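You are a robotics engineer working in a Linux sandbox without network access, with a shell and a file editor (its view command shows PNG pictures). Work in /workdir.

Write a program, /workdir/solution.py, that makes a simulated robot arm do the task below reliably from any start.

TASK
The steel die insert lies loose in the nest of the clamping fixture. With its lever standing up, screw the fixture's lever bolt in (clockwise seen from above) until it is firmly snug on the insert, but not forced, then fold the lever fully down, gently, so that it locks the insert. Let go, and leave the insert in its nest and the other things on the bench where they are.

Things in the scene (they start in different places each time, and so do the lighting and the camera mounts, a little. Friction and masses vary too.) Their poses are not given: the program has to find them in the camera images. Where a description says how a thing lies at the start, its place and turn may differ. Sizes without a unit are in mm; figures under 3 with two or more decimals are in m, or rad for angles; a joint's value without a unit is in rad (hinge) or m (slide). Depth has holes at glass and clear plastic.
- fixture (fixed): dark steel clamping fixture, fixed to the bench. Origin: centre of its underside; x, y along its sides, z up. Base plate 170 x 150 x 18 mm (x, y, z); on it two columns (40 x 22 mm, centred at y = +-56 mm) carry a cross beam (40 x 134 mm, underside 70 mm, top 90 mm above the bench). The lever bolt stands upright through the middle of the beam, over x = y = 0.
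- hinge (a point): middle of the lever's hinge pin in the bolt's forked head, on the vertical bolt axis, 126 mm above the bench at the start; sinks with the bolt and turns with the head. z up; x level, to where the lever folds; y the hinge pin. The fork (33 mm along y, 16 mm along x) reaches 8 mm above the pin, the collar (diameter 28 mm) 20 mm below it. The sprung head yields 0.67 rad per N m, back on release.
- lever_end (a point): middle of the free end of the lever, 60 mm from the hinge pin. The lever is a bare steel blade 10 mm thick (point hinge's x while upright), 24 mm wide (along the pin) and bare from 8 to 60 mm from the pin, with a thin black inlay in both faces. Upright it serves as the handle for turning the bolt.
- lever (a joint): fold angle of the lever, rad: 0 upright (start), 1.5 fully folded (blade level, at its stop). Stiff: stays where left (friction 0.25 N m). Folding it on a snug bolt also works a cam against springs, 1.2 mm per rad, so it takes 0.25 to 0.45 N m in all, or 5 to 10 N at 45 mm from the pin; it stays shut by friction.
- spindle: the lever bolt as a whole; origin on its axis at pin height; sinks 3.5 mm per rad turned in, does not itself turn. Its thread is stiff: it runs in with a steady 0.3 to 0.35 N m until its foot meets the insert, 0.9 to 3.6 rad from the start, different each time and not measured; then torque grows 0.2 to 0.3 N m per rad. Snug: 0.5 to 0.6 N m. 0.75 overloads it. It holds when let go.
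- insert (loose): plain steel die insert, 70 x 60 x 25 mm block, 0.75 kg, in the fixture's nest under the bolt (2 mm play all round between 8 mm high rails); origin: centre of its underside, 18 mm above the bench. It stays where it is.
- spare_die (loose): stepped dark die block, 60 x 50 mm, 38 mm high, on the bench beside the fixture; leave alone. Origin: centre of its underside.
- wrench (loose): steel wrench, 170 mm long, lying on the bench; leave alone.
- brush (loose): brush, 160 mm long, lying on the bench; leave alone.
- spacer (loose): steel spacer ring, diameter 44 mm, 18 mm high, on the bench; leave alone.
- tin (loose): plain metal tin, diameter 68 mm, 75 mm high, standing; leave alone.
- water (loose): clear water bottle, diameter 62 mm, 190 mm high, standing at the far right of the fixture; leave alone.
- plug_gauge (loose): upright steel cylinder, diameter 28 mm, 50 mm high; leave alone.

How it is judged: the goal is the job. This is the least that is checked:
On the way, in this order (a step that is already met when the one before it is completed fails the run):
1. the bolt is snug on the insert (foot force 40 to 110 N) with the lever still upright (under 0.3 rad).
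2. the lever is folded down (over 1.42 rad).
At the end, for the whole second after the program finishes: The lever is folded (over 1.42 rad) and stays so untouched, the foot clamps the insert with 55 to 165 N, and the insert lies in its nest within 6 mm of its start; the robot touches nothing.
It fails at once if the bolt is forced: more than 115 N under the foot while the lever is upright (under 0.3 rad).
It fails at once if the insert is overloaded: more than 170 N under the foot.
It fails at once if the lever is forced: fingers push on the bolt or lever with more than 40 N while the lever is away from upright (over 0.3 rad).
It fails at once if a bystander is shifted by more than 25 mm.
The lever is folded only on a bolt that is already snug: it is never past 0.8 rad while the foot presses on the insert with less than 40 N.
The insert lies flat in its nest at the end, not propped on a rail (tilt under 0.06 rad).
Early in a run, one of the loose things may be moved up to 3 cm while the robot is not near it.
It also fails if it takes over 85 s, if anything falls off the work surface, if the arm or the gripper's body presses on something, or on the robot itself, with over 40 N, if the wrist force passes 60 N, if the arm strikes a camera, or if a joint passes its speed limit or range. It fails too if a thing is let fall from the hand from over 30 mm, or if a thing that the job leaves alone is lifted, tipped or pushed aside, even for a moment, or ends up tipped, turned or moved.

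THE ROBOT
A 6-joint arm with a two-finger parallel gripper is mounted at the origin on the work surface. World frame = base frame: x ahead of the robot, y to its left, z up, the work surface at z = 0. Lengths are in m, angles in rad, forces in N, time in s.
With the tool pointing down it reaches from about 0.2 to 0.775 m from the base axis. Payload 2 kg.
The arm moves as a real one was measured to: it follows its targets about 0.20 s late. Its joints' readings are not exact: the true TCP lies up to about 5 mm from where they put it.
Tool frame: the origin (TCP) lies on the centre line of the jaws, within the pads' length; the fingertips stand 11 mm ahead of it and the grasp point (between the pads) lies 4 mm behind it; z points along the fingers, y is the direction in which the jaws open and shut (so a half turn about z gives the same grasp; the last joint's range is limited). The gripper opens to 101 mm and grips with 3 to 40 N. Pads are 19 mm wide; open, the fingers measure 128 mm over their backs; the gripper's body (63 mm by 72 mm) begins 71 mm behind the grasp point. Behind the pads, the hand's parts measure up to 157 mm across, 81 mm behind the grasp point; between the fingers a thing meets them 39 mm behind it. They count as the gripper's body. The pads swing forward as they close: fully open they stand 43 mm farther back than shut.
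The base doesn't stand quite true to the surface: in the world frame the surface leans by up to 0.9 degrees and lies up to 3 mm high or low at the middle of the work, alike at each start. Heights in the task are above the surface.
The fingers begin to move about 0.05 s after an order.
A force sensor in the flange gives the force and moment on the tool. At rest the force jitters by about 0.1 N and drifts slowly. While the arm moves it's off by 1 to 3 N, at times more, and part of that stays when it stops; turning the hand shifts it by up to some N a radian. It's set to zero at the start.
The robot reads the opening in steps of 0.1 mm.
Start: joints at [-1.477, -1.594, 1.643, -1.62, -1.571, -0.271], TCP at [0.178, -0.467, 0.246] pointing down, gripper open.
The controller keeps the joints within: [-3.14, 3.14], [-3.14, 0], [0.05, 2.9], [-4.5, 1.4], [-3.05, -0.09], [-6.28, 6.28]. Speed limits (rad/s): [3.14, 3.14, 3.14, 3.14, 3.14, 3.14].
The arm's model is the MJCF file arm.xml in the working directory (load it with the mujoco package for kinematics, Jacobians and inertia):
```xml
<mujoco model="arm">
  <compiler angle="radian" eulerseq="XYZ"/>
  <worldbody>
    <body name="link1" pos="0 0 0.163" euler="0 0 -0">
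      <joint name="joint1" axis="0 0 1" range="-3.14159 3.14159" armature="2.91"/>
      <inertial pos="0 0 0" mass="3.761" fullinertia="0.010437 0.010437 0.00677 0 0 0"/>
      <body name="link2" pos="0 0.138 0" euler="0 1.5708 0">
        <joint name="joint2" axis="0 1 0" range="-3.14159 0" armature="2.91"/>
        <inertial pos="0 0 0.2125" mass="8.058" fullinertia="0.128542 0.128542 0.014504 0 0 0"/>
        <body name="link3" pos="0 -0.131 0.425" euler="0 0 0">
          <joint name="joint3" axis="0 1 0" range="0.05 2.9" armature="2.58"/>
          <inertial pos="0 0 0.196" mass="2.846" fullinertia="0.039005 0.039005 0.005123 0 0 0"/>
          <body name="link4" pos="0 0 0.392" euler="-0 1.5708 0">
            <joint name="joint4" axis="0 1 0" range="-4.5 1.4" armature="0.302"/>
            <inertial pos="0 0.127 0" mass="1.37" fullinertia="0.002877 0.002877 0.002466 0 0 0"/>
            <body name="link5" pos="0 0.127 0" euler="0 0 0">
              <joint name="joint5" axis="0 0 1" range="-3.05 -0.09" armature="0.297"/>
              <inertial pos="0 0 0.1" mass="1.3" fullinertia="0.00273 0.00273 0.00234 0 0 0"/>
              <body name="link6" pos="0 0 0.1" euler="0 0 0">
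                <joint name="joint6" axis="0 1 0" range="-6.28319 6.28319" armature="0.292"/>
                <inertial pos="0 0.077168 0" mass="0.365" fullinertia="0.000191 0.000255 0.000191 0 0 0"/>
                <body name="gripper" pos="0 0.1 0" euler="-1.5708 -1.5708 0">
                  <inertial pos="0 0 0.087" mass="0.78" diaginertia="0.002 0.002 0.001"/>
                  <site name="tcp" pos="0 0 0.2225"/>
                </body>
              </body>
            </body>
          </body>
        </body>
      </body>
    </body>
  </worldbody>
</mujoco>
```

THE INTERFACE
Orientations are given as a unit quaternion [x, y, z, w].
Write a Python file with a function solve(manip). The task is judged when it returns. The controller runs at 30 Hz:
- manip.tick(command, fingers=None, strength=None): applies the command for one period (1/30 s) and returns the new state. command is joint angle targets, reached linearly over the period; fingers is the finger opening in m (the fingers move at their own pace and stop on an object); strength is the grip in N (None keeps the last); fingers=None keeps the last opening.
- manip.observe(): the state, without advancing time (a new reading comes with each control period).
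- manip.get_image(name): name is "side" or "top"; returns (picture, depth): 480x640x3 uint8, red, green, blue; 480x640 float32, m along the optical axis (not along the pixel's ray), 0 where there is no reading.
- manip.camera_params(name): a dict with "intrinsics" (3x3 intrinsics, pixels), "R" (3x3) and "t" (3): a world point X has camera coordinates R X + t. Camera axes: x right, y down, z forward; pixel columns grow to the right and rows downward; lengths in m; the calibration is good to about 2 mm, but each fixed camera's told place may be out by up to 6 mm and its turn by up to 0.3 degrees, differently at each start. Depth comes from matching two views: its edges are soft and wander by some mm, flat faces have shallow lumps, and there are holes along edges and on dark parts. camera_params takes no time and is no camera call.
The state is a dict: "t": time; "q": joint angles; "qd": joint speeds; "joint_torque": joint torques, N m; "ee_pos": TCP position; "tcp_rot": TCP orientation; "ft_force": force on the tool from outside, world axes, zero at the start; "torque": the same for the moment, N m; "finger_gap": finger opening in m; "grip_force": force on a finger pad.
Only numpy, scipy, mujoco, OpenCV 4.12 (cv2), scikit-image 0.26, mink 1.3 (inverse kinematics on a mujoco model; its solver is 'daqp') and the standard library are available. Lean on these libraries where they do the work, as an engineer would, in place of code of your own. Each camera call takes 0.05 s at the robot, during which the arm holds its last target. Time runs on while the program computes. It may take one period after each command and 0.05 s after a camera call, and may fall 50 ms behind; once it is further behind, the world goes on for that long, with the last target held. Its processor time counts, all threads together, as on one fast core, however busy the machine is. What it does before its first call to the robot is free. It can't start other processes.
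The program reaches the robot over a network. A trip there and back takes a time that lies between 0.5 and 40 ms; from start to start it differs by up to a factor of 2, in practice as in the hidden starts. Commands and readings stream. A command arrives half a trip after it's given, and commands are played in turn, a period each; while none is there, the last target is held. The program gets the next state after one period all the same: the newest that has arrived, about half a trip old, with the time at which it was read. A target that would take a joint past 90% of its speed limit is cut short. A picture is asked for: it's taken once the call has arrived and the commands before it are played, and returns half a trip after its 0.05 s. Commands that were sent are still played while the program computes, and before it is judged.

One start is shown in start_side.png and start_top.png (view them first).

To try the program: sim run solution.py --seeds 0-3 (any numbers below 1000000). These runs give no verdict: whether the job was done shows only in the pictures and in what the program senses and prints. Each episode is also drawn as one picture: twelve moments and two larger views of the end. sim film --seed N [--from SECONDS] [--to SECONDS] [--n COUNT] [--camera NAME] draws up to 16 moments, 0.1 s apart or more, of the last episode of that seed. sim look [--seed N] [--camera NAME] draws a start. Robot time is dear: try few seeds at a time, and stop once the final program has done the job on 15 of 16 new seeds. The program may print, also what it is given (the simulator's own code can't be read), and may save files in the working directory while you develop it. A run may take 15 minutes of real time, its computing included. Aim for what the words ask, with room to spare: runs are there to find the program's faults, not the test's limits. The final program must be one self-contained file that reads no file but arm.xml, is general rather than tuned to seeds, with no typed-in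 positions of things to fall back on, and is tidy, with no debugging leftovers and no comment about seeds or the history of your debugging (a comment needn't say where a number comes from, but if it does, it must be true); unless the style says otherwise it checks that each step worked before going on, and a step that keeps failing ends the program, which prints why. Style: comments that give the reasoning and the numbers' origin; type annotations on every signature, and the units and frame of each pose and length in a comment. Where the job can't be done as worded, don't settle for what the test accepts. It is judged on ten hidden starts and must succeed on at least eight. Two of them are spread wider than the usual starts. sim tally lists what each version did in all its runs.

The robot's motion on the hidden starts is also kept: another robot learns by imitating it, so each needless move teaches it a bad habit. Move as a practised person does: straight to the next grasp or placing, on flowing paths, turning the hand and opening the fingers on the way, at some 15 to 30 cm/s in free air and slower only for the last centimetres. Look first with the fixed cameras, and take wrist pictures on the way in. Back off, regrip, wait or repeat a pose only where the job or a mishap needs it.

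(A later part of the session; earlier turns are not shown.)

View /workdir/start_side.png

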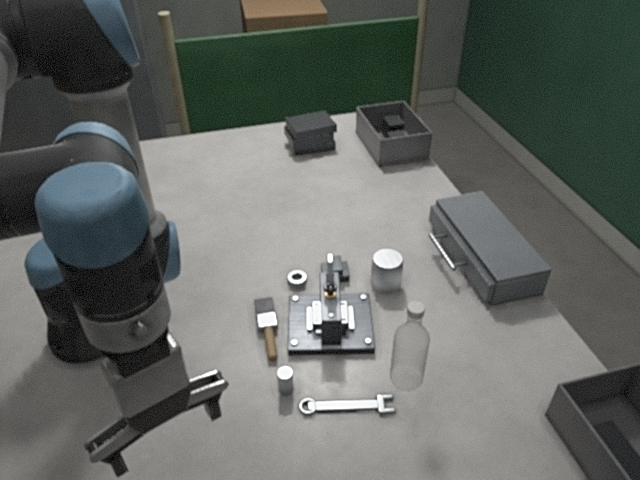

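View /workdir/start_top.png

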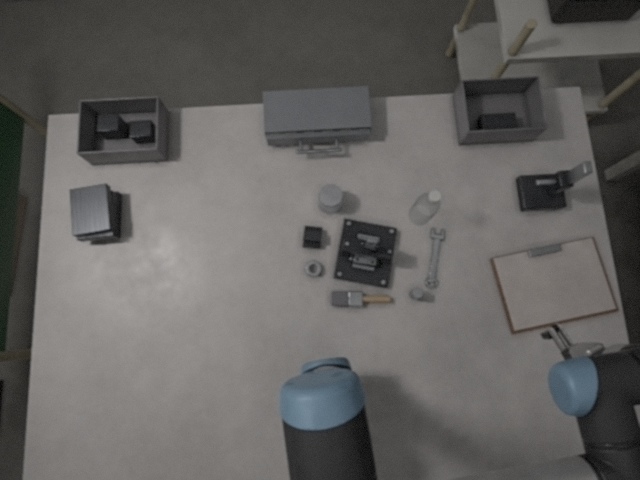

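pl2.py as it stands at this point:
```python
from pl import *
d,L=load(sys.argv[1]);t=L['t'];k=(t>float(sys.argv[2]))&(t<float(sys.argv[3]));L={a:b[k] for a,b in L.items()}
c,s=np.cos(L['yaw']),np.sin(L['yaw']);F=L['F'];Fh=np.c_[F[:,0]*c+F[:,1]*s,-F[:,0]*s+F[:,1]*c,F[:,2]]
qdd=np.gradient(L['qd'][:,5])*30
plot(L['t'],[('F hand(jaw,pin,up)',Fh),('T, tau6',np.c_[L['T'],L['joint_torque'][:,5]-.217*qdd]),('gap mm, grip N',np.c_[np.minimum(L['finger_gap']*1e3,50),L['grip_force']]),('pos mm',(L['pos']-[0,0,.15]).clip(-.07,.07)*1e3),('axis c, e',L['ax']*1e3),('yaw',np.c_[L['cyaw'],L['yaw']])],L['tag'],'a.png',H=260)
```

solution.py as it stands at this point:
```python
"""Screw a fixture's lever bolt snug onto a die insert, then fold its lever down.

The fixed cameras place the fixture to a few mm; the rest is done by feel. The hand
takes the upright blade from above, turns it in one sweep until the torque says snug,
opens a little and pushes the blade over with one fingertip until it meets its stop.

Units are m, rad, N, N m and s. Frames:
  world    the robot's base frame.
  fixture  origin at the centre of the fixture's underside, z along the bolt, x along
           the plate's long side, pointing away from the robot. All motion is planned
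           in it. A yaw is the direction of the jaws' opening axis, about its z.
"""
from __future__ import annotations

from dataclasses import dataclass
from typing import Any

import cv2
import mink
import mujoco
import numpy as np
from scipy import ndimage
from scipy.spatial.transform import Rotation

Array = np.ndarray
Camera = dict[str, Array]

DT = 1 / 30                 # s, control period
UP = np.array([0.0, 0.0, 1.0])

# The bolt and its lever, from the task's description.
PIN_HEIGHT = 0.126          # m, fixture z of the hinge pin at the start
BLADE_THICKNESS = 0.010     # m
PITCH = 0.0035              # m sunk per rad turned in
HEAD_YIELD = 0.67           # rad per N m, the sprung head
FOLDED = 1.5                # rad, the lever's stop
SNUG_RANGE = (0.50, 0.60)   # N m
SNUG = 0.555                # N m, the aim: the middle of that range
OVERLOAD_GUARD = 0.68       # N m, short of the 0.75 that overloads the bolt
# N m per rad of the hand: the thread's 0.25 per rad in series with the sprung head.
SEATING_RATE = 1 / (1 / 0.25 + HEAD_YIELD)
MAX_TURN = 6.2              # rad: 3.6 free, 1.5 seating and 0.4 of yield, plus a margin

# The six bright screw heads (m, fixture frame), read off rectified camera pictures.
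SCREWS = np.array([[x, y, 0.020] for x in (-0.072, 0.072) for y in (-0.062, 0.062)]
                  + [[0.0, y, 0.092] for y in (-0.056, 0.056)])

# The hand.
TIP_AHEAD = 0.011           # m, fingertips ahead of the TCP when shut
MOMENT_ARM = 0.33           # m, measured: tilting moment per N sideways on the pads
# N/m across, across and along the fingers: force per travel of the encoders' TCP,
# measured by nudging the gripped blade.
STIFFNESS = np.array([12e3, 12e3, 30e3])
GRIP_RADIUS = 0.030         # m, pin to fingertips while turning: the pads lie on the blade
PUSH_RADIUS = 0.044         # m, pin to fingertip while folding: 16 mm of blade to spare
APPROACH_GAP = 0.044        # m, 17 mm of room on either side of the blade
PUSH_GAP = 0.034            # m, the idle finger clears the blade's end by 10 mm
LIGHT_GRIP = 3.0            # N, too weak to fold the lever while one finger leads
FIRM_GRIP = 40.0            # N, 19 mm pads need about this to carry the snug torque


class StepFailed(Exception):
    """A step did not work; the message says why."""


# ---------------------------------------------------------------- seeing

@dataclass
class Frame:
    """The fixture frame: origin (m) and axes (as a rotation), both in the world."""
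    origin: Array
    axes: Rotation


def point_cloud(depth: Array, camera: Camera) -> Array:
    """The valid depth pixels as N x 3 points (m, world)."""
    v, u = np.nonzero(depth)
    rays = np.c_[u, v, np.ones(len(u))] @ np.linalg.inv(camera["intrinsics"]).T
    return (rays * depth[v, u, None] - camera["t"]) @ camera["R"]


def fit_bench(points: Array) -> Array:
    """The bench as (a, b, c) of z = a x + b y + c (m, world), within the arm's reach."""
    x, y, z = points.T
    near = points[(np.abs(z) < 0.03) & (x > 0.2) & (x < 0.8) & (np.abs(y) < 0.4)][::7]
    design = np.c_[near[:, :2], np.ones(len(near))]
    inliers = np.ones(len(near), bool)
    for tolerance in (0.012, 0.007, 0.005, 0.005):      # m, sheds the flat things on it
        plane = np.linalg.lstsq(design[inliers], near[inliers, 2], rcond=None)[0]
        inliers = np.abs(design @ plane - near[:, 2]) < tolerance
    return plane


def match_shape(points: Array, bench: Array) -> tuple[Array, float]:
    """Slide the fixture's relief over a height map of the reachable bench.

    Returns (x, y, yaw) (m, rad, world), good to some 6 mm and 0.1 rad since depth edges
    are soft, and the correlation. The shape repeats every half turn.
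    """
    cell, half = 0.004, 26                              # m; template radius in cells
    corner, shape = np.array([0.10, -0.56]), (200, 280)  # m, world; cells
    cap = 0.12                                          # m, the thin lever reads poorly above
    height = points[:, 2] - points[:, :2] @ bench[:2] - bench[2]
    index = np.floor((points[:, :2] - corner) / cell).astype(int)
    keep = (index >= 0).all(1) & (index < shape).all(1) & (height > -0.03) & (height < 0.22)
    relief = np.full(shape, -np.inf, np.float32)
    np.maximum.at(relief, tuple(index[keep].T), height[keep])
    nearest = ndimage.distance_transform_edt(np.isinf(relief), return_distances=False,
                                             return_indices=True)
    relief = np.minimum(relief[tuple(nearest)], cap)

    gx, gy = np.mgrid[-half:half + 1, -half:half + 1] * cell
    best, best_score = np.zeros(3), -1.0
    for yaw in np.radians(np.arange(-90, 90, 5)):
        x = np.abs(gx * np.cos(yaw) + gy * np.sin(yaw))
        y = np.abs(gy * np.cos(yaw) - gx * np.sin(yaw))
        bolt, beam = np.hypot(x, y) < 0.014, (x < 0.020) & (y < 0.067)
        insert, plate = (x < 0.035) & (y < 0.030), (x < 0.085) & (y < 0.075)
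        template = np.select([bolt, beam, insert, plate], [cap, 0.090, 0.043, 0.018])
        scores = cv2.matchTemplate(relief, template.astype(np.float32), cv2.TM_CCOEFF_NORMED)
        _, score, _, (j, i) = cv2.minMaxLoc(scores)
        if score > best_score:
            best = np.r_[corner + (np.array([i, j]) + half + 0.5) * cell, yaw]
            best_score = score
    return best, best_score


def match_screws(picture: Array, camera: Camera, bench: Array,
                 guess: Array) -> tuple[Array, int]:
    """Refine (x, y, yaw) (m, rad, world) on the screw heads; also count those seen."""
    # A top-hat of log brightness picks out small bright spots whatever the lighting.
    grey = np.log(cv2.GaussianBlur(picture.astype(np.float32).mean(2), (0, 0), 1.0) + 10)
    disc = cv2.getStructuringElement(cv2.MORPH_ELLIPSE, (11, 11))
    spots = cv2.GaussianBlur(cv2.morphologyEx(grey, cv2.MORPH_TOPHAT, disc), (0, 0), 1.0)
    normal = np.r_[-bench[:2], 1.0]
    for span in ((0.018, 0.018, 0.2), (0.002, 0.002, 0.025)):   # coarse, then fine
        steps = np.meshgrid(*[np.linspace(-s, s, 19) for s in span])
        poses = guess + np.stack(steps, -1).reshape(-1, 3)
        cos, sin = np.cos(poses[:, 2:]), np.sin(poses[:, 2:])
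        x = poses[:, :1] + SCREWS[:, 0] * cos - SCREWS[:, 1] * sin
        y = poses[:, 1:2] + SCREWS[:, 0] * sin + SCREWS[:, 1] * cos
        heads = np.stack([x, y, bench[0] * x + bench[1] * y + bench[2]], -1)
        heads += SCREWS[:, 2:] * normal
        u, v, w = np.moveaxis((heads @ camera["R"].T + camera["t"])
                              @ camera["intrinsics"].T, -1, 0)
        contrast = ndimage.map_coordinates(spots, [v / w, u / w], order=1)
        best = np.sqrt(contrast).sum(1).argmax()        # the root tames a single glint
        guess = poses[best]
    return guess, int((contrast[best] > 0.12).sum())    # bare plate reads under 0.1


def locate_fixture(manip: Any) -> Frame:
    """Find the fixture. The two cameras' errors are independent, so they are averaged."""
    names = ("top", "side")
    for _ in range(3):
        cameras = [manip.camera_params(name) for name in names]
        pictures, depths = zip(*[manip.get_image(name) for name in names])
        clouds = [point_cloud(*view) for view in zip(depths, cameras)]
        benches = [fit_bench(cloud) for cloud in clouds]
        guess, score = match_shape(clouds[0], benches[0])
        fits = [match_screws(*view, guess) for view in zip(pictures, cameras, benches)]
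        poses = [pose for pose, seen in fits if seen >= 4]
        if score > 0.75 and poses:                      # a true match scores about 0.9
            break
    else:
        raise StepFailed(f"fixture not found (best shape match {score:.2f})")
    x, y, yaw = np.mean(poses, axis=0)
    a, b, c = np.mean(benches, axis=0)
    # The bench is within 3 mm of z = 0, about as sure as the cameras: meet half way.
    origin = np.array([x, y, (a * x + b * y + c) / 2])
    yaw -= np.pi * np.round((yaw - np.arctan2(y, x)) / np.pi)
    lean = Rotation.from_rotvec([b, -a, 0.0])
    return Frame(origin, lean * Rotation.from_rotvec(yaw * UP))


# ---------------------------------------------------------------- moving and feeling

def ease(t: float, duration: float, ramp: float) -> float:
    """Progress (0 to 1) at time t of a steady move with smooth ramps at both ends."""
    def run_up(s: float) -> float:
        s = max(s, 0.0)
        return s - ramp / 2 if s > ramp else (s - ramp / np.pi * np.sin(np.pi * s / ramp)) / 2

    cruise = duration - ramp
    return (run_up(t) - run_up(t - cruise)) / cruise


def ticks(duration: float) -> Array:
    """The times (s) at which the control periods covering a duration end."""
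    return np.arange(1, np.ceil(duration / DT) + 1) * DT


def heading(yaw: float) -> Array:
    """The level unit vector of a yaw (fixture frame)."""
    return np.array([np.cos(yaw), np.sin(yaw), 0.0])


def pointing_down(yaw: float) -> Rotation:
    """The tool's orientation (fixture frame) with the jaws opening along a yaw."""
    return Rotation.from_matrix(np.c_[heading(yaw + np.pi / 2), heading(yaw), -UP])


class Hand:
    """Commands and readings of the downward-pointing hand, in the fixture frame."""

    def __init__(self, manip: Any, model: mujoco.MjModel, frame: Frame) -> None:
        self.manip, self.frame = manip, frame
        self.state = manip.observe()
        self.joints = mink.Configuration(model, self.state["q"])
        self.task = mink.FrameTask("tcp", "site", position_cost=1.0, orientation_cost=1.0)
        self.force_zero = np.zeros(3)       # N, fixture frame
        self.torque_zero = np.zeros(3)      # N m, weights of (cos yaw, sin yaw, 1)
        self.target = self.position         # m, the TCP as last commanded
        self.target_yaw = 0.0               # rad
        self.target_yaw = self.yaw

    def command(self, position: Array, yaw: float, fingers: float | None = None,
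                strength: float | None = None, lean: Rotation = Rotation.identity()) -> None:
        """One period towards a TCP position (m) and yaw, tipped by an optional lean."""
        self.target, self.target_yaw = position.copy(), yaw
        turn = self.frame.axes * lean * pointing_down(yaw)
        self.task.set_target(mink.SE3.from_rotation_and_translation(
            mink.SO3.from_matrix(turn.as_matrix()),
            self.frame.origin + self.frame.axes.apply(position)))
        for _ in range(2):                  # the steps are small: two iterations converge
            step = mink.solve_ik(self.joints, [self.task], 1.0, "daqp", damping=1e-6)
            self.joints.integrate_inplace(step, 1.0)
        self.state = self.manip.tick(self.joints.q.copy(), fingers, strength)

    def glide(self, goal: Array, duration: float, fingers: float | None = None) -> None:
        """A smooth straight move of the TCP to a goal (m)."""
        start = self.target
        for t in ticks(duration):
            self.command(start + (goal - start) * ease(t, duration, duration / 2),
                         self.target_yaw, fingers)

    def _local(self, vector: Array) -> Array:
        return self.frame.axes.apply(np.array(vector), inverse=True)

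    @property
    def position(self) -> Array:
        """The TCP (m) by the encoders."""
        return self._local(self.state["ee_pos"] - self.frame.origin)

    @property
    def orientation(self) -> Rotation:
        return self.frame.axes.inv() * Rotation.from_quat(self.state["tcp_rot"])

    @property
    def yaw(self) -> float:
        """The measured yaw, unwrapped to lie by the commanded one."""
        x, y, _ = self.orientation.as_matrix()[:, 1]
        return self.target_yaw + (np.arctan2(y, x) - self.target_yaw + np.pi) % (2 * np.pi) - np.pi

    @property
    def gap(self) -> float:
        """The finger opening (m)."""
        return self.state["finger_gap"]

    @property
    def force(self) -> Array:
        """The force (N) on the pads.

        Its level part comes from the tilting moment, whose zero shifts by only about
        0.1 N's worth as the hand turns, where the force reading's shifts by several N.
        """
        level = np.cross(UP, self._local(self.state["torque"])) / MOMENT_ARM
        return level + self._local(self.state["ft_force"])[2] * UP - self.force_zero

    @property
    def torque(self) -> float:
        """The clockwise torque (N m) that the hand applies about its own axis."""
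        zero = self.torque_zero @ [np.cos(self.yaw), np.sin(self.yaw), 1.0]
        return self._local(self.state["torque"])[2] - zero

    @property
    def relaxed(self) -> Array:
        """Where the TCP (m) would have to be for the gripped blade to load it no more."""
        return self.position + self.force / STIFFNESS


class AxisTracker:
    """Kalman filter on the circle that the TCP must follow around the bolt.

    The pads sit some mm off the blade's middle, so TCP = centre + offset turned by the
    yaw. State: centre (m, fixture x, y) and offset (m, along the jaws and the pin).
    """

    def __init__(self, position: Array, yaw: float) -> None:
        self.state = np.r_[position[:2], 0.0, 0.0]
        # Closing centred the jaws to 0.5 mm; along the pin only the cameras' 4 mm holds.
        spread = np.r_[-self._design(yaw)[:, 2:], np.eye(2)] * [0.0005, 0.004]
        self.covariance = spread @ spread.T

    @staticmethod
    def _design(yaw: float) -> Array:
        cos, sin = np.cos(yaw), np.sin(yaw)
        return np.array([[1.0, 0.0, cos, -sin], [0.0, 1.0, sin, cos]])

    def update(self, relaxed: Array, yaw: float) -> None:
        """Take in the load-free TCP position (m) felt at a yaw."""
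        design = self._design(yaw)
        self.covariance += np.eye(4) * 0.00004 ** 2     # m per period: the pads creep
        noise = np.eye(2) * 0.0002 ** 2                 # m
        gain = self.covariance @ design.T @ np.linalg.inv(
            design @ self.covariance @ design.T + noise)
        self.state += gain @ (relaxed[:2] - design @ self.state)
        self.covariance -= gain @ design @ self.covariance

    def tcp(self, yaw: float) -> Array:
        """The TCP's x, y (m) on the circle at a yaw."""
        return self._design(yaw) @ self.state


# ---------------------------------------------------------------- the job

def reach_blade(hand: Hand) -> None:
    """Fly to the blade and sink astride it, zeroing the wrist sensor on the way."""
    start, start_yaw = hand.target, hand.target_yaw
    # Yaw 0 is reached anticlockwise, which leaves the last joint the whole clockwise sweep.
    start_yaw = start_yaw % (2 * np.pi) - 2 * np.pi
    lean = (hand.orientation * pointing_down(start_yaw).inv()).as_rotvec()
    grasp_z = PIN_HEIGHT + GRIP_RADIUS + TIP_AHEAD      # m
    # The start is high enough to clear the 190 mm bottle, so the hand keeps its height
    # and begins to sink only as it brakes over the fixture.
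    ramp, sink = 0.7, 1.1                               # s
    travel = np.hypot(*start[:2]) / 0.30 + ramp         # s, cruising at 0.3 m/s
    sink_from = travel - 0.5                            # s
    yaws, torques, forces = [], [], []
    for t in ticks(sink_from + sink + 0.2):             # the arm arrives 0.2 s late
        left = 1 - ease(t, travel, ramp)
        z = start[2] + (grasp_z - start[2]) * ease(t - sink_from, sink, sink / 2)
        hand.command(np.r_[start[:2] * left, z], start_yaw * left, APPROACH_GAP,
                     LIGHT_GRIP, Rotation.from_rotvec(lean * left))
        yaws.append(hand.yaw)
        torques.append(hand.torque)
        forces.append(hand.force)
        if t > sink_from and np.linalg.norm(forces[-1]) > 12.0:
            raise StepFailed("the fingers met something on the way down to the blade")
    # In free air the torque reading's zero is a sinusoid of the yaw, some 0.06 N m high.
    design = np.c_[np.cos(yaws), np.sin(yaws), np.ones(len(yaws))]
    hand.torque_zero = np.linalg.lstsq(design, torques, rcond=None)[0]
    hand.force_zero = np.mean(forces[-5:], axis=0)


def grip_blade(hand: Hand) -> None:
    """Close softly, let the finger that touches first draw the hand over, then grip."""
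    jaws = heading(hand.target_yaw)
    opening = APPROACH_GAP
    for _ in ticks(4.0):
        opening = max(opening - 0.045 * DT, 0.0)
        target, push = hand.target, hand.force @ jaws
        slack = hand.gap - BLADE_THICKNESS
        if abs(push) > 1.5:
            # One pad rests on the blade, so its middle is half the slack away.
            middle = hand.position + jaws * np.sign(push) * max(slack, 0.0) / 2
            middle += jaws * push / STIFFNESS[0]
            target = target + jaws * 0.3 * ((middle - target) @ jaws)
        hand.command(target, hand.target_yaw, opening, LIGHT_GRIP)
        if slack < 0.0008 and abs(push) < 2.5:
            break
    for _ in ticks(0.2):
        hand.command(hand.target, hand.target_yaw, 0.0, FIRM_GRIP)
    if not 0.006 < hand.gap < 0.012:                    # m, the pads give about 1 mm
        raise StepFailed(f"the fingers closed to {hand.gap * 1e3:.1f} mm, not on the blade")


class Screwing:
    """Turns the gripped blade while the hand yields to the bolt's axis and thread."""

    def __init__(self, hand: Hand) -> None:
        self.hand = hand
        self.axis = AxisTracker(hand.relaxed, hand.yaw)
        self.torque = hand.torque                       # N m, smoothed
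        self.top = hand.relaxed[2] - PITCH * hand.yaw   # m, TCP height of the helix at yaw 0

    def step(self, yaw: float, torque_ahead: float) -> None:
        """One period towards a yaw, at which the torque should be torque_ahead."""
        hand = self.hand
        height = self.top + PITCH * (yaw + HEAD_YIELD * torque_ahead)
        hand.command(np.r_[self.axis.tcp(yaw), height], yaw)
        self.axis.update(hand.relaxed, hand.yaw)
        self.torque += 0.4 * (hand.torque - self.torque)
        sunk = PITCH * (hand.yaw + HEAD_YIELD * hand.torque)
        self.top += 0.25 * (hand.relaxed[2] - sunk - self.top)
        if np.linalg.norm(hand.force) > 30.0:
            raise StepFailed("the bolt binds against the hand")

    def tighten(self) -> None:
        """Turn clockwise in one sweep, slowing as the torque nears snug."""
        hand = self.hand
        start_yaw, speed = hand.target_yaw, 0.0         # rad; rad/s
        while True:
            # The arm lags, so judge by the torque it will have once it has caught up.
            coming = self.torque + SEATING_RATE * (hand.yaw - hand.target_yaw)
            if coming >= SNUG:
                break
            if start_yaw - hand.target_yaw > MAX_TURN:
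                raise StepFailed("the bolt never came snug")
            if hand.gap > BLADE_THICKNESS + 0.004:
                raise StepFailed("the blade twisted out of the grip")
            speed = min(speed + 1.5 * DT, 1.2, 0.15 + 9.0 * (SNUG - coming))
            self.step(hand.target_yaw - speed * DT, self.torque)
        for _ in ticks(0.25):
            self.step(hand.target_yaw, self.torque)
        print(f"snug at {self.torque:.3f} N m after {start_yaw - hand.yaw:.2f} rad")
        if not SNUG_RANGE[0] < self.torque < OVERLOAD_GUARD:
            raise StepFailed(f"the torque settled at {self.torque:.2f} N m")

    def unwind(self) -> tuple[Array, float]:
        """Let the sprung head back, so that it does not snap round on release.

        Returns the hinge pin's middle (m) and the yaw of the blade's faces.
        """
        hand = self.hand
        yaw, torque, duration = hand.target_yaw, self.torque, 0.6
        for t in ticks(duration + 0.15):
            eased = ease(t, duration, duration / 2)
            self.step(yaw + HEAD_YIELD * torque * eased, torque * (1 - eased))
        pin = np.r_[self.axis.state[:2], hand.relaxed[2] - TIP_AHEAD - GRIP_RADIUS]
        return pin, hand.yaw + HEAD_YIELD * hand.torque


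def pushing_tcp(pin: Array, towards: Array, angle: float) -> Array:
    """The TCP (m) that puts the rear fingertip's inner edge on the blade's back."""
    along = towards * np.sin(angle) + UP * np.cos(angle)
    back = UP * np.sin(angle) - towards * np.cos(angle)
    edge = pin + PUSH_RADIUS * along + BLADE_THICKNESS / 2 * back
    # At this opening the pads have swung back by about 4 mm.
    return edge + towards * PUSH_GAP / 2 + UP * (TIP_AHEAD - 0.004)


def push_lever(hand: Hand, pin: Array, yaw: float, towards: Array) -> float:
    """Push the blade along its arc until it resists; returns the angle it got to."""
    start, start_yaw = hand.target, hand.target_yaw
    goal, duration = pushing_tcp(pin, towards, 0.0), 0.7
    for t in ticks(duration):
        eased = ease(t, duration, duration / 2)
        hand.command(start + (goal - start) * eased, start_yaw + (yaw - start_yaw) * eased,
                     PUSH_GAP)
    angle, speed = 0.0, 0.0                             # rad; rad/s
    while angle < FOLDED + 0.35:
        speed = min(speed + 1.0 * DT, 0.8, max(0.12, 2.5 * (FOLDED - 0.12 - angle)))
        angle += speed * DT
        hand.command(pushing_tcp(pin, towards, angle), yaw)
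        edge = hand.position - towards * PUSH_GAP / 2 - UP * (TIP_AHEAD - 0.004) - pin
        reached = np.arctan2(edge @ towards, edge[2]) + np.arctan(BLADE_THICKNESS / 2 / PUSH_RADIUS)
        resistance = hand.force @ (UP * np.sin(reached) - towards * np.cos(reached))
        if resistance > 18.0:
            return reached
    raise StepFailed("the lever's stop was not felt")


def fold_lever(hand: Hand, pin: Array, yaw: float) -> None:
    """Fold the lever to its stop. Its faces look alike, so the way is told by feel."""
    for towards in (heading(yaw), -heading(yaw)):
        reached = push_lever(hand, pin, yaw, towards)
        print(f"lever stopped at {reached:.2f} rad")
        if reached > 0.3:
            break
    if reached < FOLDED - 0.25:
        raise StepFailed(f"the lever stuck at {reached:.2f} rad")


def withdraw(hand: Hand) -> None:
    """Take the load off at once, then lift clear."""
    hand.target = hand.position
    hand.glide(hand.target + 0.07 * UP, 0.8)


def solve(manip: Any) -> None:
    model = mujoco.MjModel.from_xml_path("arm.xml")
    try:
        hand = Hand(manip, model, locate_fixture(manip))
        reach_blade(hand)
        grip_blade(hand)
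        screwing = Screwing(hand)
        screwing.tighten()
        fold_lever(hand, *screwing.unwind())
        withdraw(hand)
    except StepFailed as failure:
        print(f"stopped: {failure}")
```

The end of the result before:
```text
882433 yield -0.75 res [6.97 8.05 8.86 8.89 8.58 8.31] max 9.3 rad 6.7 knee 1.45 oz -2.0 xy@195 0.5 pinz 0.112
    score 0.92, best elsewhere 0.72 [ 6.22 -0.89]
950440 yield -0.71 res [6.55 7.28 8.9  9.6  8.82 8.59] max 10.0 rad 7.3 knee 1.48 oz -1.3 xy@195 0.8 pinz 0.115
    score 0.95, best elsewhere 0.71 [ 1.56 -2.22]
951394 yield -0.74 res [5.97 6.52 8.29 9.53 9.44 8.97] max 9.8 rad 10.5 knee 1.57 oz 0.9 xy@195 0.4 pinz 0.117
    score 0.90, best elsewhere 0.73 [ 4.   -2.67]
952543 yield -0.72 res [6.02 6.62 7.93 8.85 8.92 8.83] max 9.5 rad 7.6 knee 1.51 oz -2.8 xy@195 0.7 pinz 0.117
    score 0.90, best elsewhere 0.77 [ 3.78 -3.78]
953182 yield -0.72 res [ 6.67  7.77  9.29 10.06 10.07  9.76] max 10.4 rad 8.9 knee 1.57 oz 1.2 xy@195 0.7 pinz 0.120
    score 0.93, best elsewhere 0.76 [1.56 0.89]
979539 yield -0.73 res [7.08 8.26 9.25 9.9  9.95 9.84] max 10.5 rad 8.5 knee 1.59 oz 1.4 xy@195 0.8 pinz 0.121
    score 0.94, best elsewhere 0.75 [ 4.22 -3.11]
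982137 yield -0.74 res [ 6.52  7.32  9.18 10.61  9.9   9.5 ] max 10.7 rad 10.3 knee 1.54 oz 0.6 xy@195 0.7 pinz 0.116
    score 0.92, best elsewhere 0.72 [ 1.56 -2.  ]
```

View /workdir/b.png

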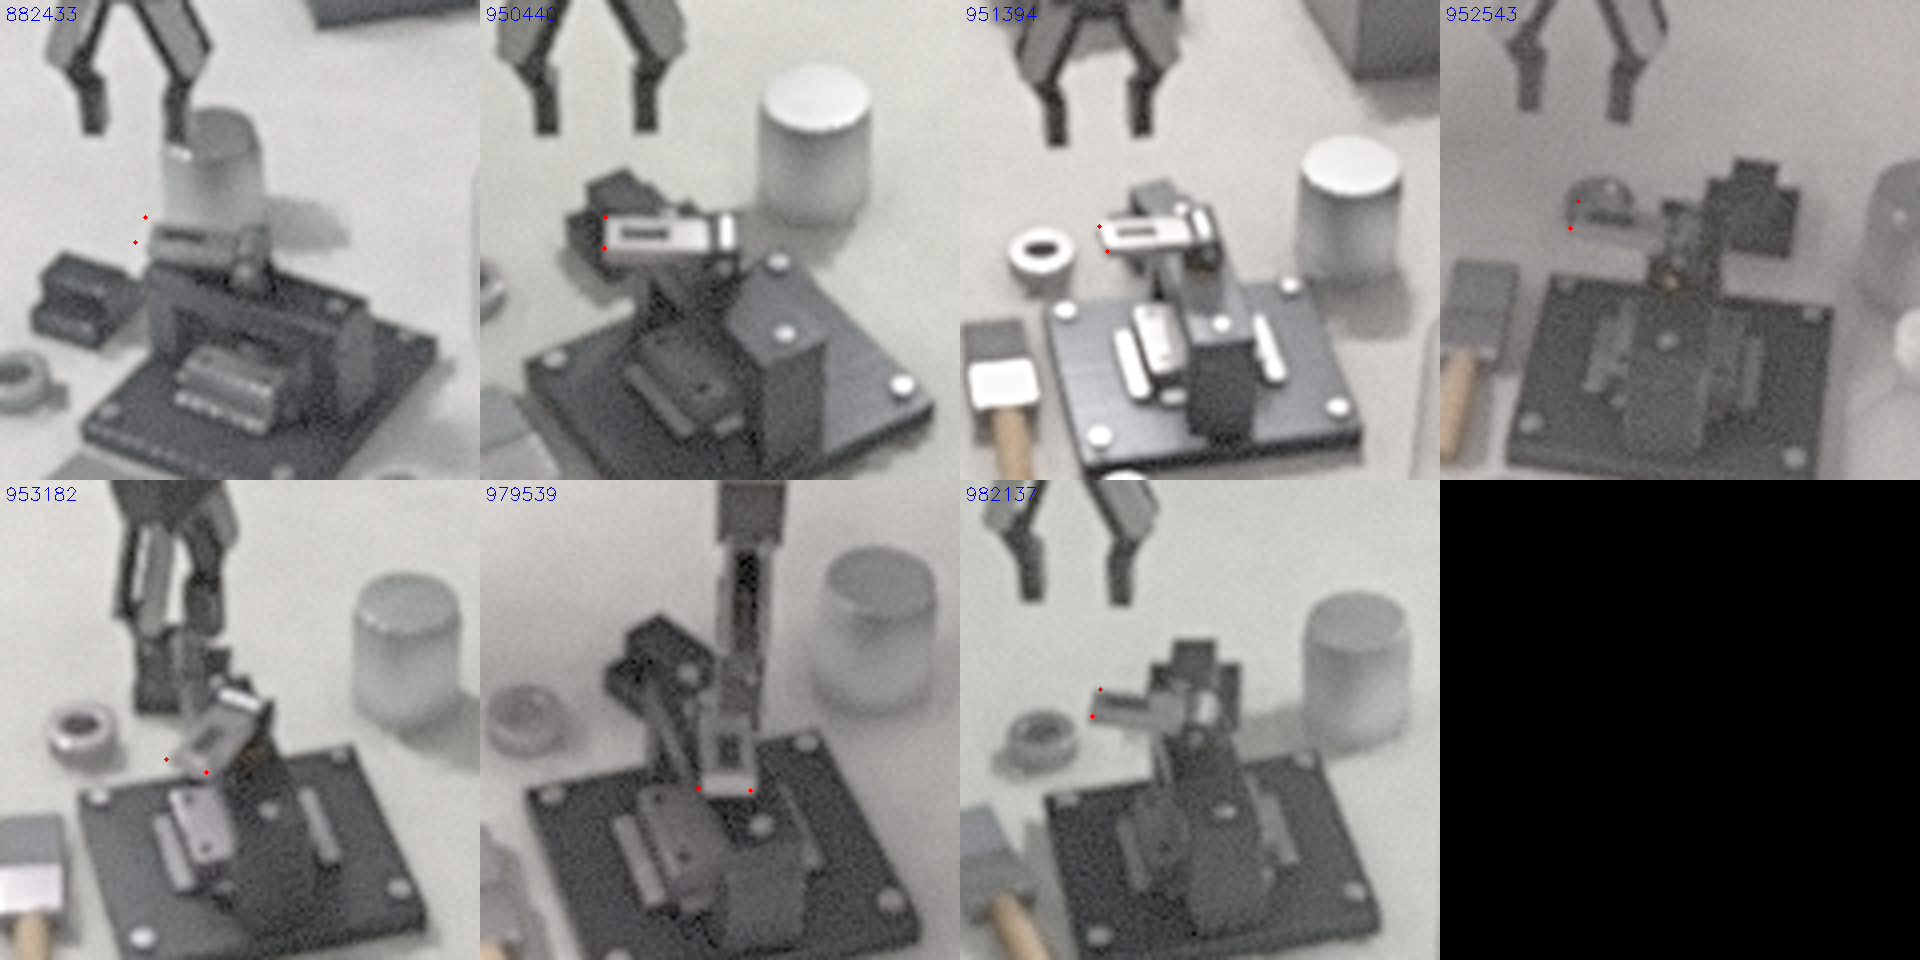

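```bash
cd /workdir; python - <<'E'
s=open('solution.py').read()
def rep(a,b):
    global s
    assert s.count(a)==1,a
    s=s.replace(a,b)
rep('''SNUG = 0.555                # N m, the aim: the middle of that range
OVERLOAD_GUARD = 0.68       # N m, short of the 0.75 that overloads the bolt
''','''SNUG = 0.56                 # N m, the aim, near the middle of that range
OVERLOAD = 0.75             # N m
''')
rep('''MAX_TURN = 6.2              # rad: 3.6 free, 1.5 seating and 0.4 of yield, plus a margin
''','''MIN_TURN = 0.9              # rad, before which the foot cannot have met the insert
MAX_TURN = 6.2              # rad: 3.6 free, 1.5 seating and 0.4 of yield, plus a margin
''')
rep('''# The hand.
TIP_AHEAD = 0.011           # m, fingertips ahead of the TCP when shut
''','''# m, world x, y: the middle of the stretch of bench that is fitted and worked on.
WORK_MIDDLE = np.array([0.5, 0.0])
# m, world x, y: hand-eye correction. In trial runs the encoders met the bolt this far,
# on average, from where the cameras saw it. Touch takes up the rest.
HAND_EYE = np.array([0.002, -0.005])

# The hand.
TIP_AHEAD = 0.011           # m, fingertips ahead of the TCP when shut
LAG = 0.2                   # s, the arm behind its targets
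''')
rep('''LIGHT_GRIP = 3.0            # N, too weak to fold the lever while one finger leads
FIRM_GRIP = 40.0            # N, 19 mm pads need about this to carry the snug torque
''','''PUSH_SWING = 0.004          # m, estimate of how far the pads swing back at that opening
LIGHT_GRIP = 3.0            # N, the least there is, so a leading finger hardly loads the lever
FIRM_GRIP = 40.0            # N, across 19 mm pads this carries 0.76 N m
MAX_OFFSET = 0.009          # m along the pin; further off, a third of the pads overhang
STOP_FORCE = 16.0           # N, well over the 10 that folding takes, well under the 40 allowed
''')
rep('''    x, y, z = points.T
    near = points[(np.abs(z) < 0.03) & (x > 0.2) & (x < 0.8) & (np.abs(y) < 0.4)][::7]
''','''    near = points[(np.abs(points - np.r_[WORK_MIDDLE, 0.0]) < (0.3, 0.4, 0.03)).all(1)][::7]
''')
rep('''def match_shape(points: Array, bench: Array) -> tuple[Array, float]:
    """Slide the fixture's relief over a height map of the reachable bench.

    Returns (x, y, yaw) (m, rad, world), good to some 6 mm and 0.1 rad since depth edges
    are soft, and the correlation. The shape repeats every half turn.
''','''def match_shape(points: Array, bench: Array) -> Array:
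    """Slide the fixture's relief over a height map of the points (m, world).

    Returns (x, y, yaw) (m, rad, world), good only to some 6 mm and 0.1 rad since depth
    edges are soft. The shape repeats every half turn.
''')
rep("    return best, best_score\n","    return best\n")
rep("        bolt, beam = np.hypot","        # Outlines and heights (m, fixture frame) as the task describes them.\n        bolt, beam = np.hypot")
rep("    for span in ((0.018, 0.018, 0.2), (0.002, 0.002, 0.025)):   # coarse, then fine","    for span in ((0.018, 0.018, 0.2), (0.002, 0.002, 0.025)):   # m, m, rad; coarse, fine")
rep("# bare plate reads under 0.1","# clear heads read 0.2 to 0.6")
rep("guess, score = match_shape","guess = match_shape")
rep('''        poses = [pose for pose, seen in fits if seen >= 4]
        if score > 0.75 and poses:                      # a true match scores about 0.9
            break
    else:
        raise StepFailed(f"fixture not found (best shape match {score:.2f})")
    x, y, yaw = np.mean(poses, axis=0)
    a, b, c = np.mean(benches, axis=0)
    # The bench is within 3 mm of z = 0, about as sure as the cameras: meet half way.
    origin = np.array([x, y, (a * x + b * y + c) / 2])
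    yaw -= np.pi * np.round((yaw - np.arctan2(y, x)) / np.pi)
    lean = Rotation.from_rotvec([b, -a, 0.0])
''','''        if max(seen for _, seen in fits) >= 5:          # the screws confirm the shape
            break
    else:
        raise StepFailed("the fixture was not found in the pictures")
    x, y, yaw = np.mean([pose for pose, seen in fits if seen >= 4], axis=0)
    yaw -= np.pi * np.round((yaw - np.arctan2(y, x)) / np.pi)
    # The bench's middle is within 3 mm of z = 0, which is surer than the cameras' height
    # for it, so only its slope is taken from them.
    slope = np.mean(benches, axis=0)[:2]
    origin = np.r_[(x, y) + HAND_EYE, slope @ ((x, y) - WORK_MIDDLE)]
    lean = Rotation.from_rotvec([slope[1], -slope[0], 0.0])
''')
rep('''        self.target_yaw = 0.0               # rad
        self.target_yaw = self.yaw
''','''        # rad, as last commanded. It starts between -2 pi and 0, so the hand turns
        # anticlockwise to the blade and the last joint has room for the clockwise sweep.
        self.target_yaw = self._yaw_near(-np.pi)
''')
rep('''    def glide(self, goal: Array, duration: float, fingers: float | None = None) -> None:
        """A smooth straight move of the TCP to a goal (m)."""
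        start = self.target
        for t in ticks(duration):
            self.command(start + (goal - start) * ease(t, duration, duration / 2),
                         self.target_yaw, fingers)

    def _local(self, vector: Array) -> Array:
        return self.frame.axes.apply(np.array(vector), inverse=True)
''','''    def glide(self, goal: Array, yaw: float, duration: float, fingers: float) -> None:
        """A smooth straight move to a TCP position (m) and yaw, at a finger opening (m)."""
        start, start_yaw = self.target, self.target_yaw
        for t in ticks(duration):
            done = ease(t, duration, duration / 2)
            self.command(start + (goal - start) * done, start_yaw + (yaw - start_yaw) * done,
                         fingers)

    def _local(self, vector: Array) -> Array:
        """A world vector in the fixture's axes."""
        return self.frame.axes.apply(np.array(vector), inverse=True)

    def _yaw_near(self, reference: float) -> float:
        """The measured yaw, unwrapped to lie within half a turn of a reference."""
        x, y, _ = self.orientation.as_matrix()[:, 1]
        return reference + (np.arctan2(y, x) - reference + np.pi) % (2 * np.pi) - np.pi
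''')
rep('''        return self.frame.axes.inv()''','''        """The tool's orientation by the encoders."""
        return self.frame.axes.inv()''')
rep('''        """The measured yaw, unwrapped to lie by the commanded one."""
        x, y, _ = self.orientation.as_matrix()[:, 1]
        return self.target_yaw + (np.arctan2(y, x) - self.target_yaw + np.pi) % (2 * np.pi) - np.pi
''','''        """The yaw by the encoders, counting whole turns."""
        return self._yaw_near(self.target_yaw)
''')
rep('''        # Closing centred the jaws to 0.5 mm; along the pin only the cameras' 4 mm holds.
''','''        # Closing centred the jaws to 0.5 mm; along the pin the cameras' some 4 mm remain.
''')
rep('''    def _design(yaw: float) -> Array:
''','''    def _design(yaw: float) -> Array:
        """The matrix that takes the state to the TCP's x, y at a yaw."""
''')
rep('''    def __init__(self, position: Array, yaw: float) -> None:
''','''    def __init__(self, position: Array, yaw: float) -> None:
        """Start from the load-free TCP position (m) of a fresh grip at a yaw."""
''')
i=s.index('def reach_blade')
s=s[:i]+'''def reach_blade(hand: Hand) -> None:
    """Fly to the blade and sink astride it, zeroing the wrist sensor on the way."""
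    start, start_yaw = hand.target, hand.target_yaw
    # The start is square to the world; that slight lean to the bolt fades on the way.
    lean = (hand.orientation * pointing_down(start_yaw).inv()).as_rotvec()
    grasp_z = PIN_HEIGHT + GRIP_RADIUS + TIP_AHEAD      # m, fixture frame
    # The start is high enough to clear the 190 mm bottle, so the hand keeps its height
    # and begins to sink only as it brakes over the fixture.
    ramp, sink = 0.7, 1.1                               # s
    travel = np.hypot(*start[:2]) / 0.30 + ramp         # s, cruising at 0.3 m/s
    sink_from = travel - 0.5                            # s
    yaws, torques, forces = [], [], []
    for t in ticks(sink_from + sink + LAG / 2):
        left = 1 - ease(t, travel, ramp)
        z = start[2] + (grasp_z - start[2]) * ease(t - sink_from, sink, sink / 2)
        hand.command(np.r_[start[:2] * left, z], start_yaw * left, APPROACH_GAP,
                     LIGHT_GRIP, Rotation.from_rotvec(lean * left))
        yaws.append(hand.yaw)
        torques.append(hand.torque)
        forces.append(hand.force)
        if t > sink_from and np.linalg.norm(forces[-1]) > 15.0:     # N, over any sensor error
            raise StepFailed("the fingers met something on the way down to the blade")
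    # In free air the torque reading's zero is a sinusoid of the yaw, some 0.06 N m high.
    design = np.c_[np.cos(yaws), np.sin(yaws), np.ones(len(yaws))]
    hand.torque_zero = np.linalg.lstsq(design, torques, rcond=None)[0]
    hand.force_zero = np.mean(forces[-6:], axis=0)


def grip_blade(hand: Hand) -> None:
    """Close softly, let the finger that touches first draw the hand over, then grip."""
    jaws, opening = heading(hand.target_yaw), hand.gap
    for _ in ticks(4.0):
        opening = max(opening - 0.045 * DT, 0.0)        # m, closing at 45 mm/s
        target, push = hand.target, hand.force @ jaws
        slack = hand.gap - BLADE_THICKNESS              # m
        if abs(push) > 1.5:                             # N; a lone pad presses with about 4.5
            # One pad rests on the blade, so the blade's middle is half the slack away.
            middle = hand.relaxed + jaws * np.sign(push) * max(slack, 0.0) / 2
            target = target + jaws * 0.3 * ((middle - target) @ jaws)
        hand.command(target, hand.target_yaw, opening, LIGHT_GRIP)
        if slack < 0.0008 and abs(push) < 2.5:          # both pads bear
            break
    for _ in ticks(0.2):
        hand.command(hand.target, hand.target_yaw, 0.0, FIRM_GRIP)
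    if not 0.006 < hand.gap < 0.012:                    # m, the pads give about 1 mm
        raise StepFailed(f"the fingers closed to {hand.gap * 1e3:.1f} mm, not on the blade")


class Screwing:
    """Turns the gripped blade while the hand yields to the bolt's axis and thread."""

    def __init__(self, hand: Hand) -> None:
        self.hand = hand
        self.axis = AxisTracker(hand.relaxed, hand.yaw)
        self.torque = hand.torque                       # N m, smoothed
        self.top = hand.relaxed[2] - PITCH * hand.yaw   # m, fixture z of the TCP at yaw 0

    def step(self, yaw: float, torque: float) -> None:
        """One period towards a yaw, at which the head will be wound up by a torque."""
        hand = self.hand
        height = self.top + PITCH * (yaw + HEAD_YIELD * torque)     # m, fixture frame
        hand.command(np.r_[self.axis.tcp(yaw), height], yaw)
        self.axis.update(hand.relaxed, hand.yaw)
        self.torque += 0.4 * (hand.torque - self.torque)
        felt_top = hand.relaxed[2] - PITCH * (hand.yaw + HEAD_YIELD * hand.torque)
        self.top += 0.25 * (felt_top - self.top)
        if np.linalg.norm(hand.force) > 30.0:           # N, half the wrist's limit
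            raise StepFailed("the bolt binds against the hand")

    def tighten(self) -> bool:
        """Turn clockwise in one sweep, slowing as the torque nears snug.

        Returns False if the grip proves too poor, or the torque does not last.
        """
        hand = self.hand
        speed = 0.0                                     # rad/s
        while True:
            # The arm lags, so judge by the torque it will have once it has caught up.
            coming = self.torque + SEATING_RATE * (hand.yaw - hand.target_yaw)
            if coming >= SNUG:
                break
            if -hand.target_yaw > MAX_TURN:
                raise StepFailed("the bolt never came snug")
            pried_open = hand.gap > BLADE_THICKNESS + 0.002
            if pried_open or abs(self.axis.state[3]) > MAX_OFFSET:
                return False
            # At 1.2 rad/s the lag is worth 0.05 N m; the last 0.1 N m are taken slower.
            speed = min(speed + 1.5 * DT, 1.2, 0.15 + 9.0 * (SNUG - coming))
            self.step(hand.target_yaw - speed * DT, self.torque)
        for _ in ticks(LAG):
            self.step(hand.target_yaw, self.torque)
        if -hand.yaw < MIN_TURN or self.torque > OVERLOAD:
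            raise StepFailed(f"the bolt jammed: {self.torque:.2f} N m at {-hand.yaw:.2f} rad")
        return self.torque >= SNUG_RANGE[0]

    def unwind(self) -> tuple[Array, float]:
        """Let the sprung head back, so that it does not snap round on release.

        Returns the hinge pin's middle (m, fixture frame) and the yaw of the blade's faces.
        """
        hand = self.hand
        yaw, torque, duration = hand.target_yaw, self.torque, 0.6   # rad, N m, s
        windup = (HEAD_YIELD + 0.06) * torque           # rad; measured: the pads add 0.06
        for t in ticks(duration + LAG):
            done = ease(t, duration, duration / 2)
            self.step(yaw + windup * done, torque * (1 - done))
        pin = np.r_[self.axis.state[:2], hand.relaxed[2] - TIP_AHEAD - GRIP_RADIUS]
        return pin, hand.yaw + HEAD_YIELD * hand.torque


def screw_in(hand: Hand) -> tuple[Array, float]:
    """Make the bolt snug; returns the pin (m, fixture frame) and the blade's yaw."""
    for _ in range(3):
        grip_blade(hand)
        screwing = Screwing(hand)
        snug = screwing.tighten()
        torque, turned = screwing.torque, -hand.yaw
        pin, yaw = screwing.unwind()
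        if snug:
            print(f"bolt snug: {torque:.2f} N m after {turned:.2f} rad")
            return pin, yaw
        print("poor hold on the blade: gripping it again, on the axis just felt")
        hand.glide(pin + (GRIP_RADIUS + TIP_AHEAD) * UP, yaw, 0.6, 2 * BLADE_THICKNESS)
    raise StepFailed("no grip on the blade carried the snug torque")


def push_lever(hand: Hand, pin: Array, yaw: float, towards: Array) -> float:
    """Push the blade over about the pin (m) towards a level direction, until it resists.

    The hand stays upright, clear of everything around: the rear fingertip's inner edge
    bears on the blade's back all the way from upright to level. Returns the fold angle
    reached, going by the hand's position.
    """
    edge_to_tcp = towards * PUSH_GAP / 2 + UP * (TIP_AHEAD - PUSH_SWING)    # m

    def back_normal(angle: float) -> Array:
        """The unit normal of the blade's back at a fold angle."""
        return UP * np.sin(angle) - towards * np.cos(angle)

    def tcp(angle: float) -> Array:
        """The TCP (m, fixture frame) that holds the blade at a fold angle."""
        along = towards * np.sin(angle) + UP * np.cos(angle)
        return pin + PUSH_RADIUS * along + BLADE_THICKNESS / 2 * back_normal(angle) + edge_to_tcp

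    hand.glide(tcp(0.0), yaw, 0.6, PUSH_GAP)
    angle, speed = 0.0, 0.0                             # rad; rad/s
    while angle < FOLDED + 0.35:                        # 15 mm of search past the stop
        # The stop is stiff and the arm lags: the last few mm are crept at 5 mm/s.
        speed = min(speed + 1.0 * DT, 0.9, max(0.12, 2.5 * (FOLDED - 0.03 - angle)))
        angle += speed * DT
        hand.command(tcp(angle), yaw)
        edge = hand.position - edge_to_tcp - pin        # m, from the pin
        reached = (np.arctan2(edge @ towards, edge[2])
                   + np.arctan2(BLADE_THICKNESS / 2, PUSH_RADIUS))
        if hand.force @ back_normal(reached) > STOP_FORCE:
            hand.target = hand.position                 # drop the lead, and with it the load
            return reached
    raise StepFailed("the lever's stop was not felt")


def fold_lever(hand: Hand, pin: Array, yaw: float) -> None:
    """Fold the lever, hinged at pin (m, fixture frame) and facing yaw, to its stop."""
    # Both faces look alike. The lever is expected to fold to the side that faced away
    # from the robot at the start; if it will not give that way, the other finger pushes.
    reached = push_lever(hand, pin, yaw, heading(yaw))
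    if reached < 0.3:
        reached = push_lever(hand, pin, yaw, -heading(yaw))
    if reached < FOLDED - 0.15:                         # the pin's height is sure to some mm
        raise StepFailed(f"the lever stuck at {reached:.2f} rad")
    print(f"lever on its stop, at about {reached:.2f} rad")


def solve(manip: Any) -> None:
    """Do the job; if a step fails for good, say why. Either way, end clear of the lever."""
    model = mujoco.MjModel.from_xml_path("arm.xml")
    hand = None
    try:
        hand = Hand(manip, model, locate_fixture(manip))
        reach_blade(hand)
        fold_lever(hand, *screw_in(hand))
    except StepFailed as failure:
        print(f"stopped: {failure}")
    if hand is not None:
        hand.target = hand.position
        hand.glide(hand.target + 0.06 * UP, hand.target_yaw, 0.7, PUSH_GAP)     # 60 mm up
'''
open('solution.py','w').write(s)
E
sed -i "s/'w')).write(src)/'w').write(src)/" mkdev.py
cat > patch_a.py <<'E'
HAND_EYE=np.array([-0.004,0.008])
_fl=fold_lever
def fold_lever(hand,pin,yaw):
    global push_lever
    p=push_lever
    push_lever=lambda h,a,b,t:p(h,a,b,-t)
    _fl(hand,pin,yaw)
E
python mkdev.py patch_a.py; sim run dev.py --seeds 8 | grep -v drawn;  python pl2.py $(ls -t data/r*|head -1) 3 99
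```

View /workdir/a.png

```text
seed 8: ran (18.45 s, 0.17 s of it while the program computed)
  peaks (forces smoothed over 0.04 s; joint_speed as a share of its limit): {'wrist_N': 23.02, 'joint_speed': 0.38}
  printed:
    bolt snug: 0.56 N m after 3.65 rad
    lever on its stop, at about 1.55 rad
    data/r223121565.pkl
1 run
```

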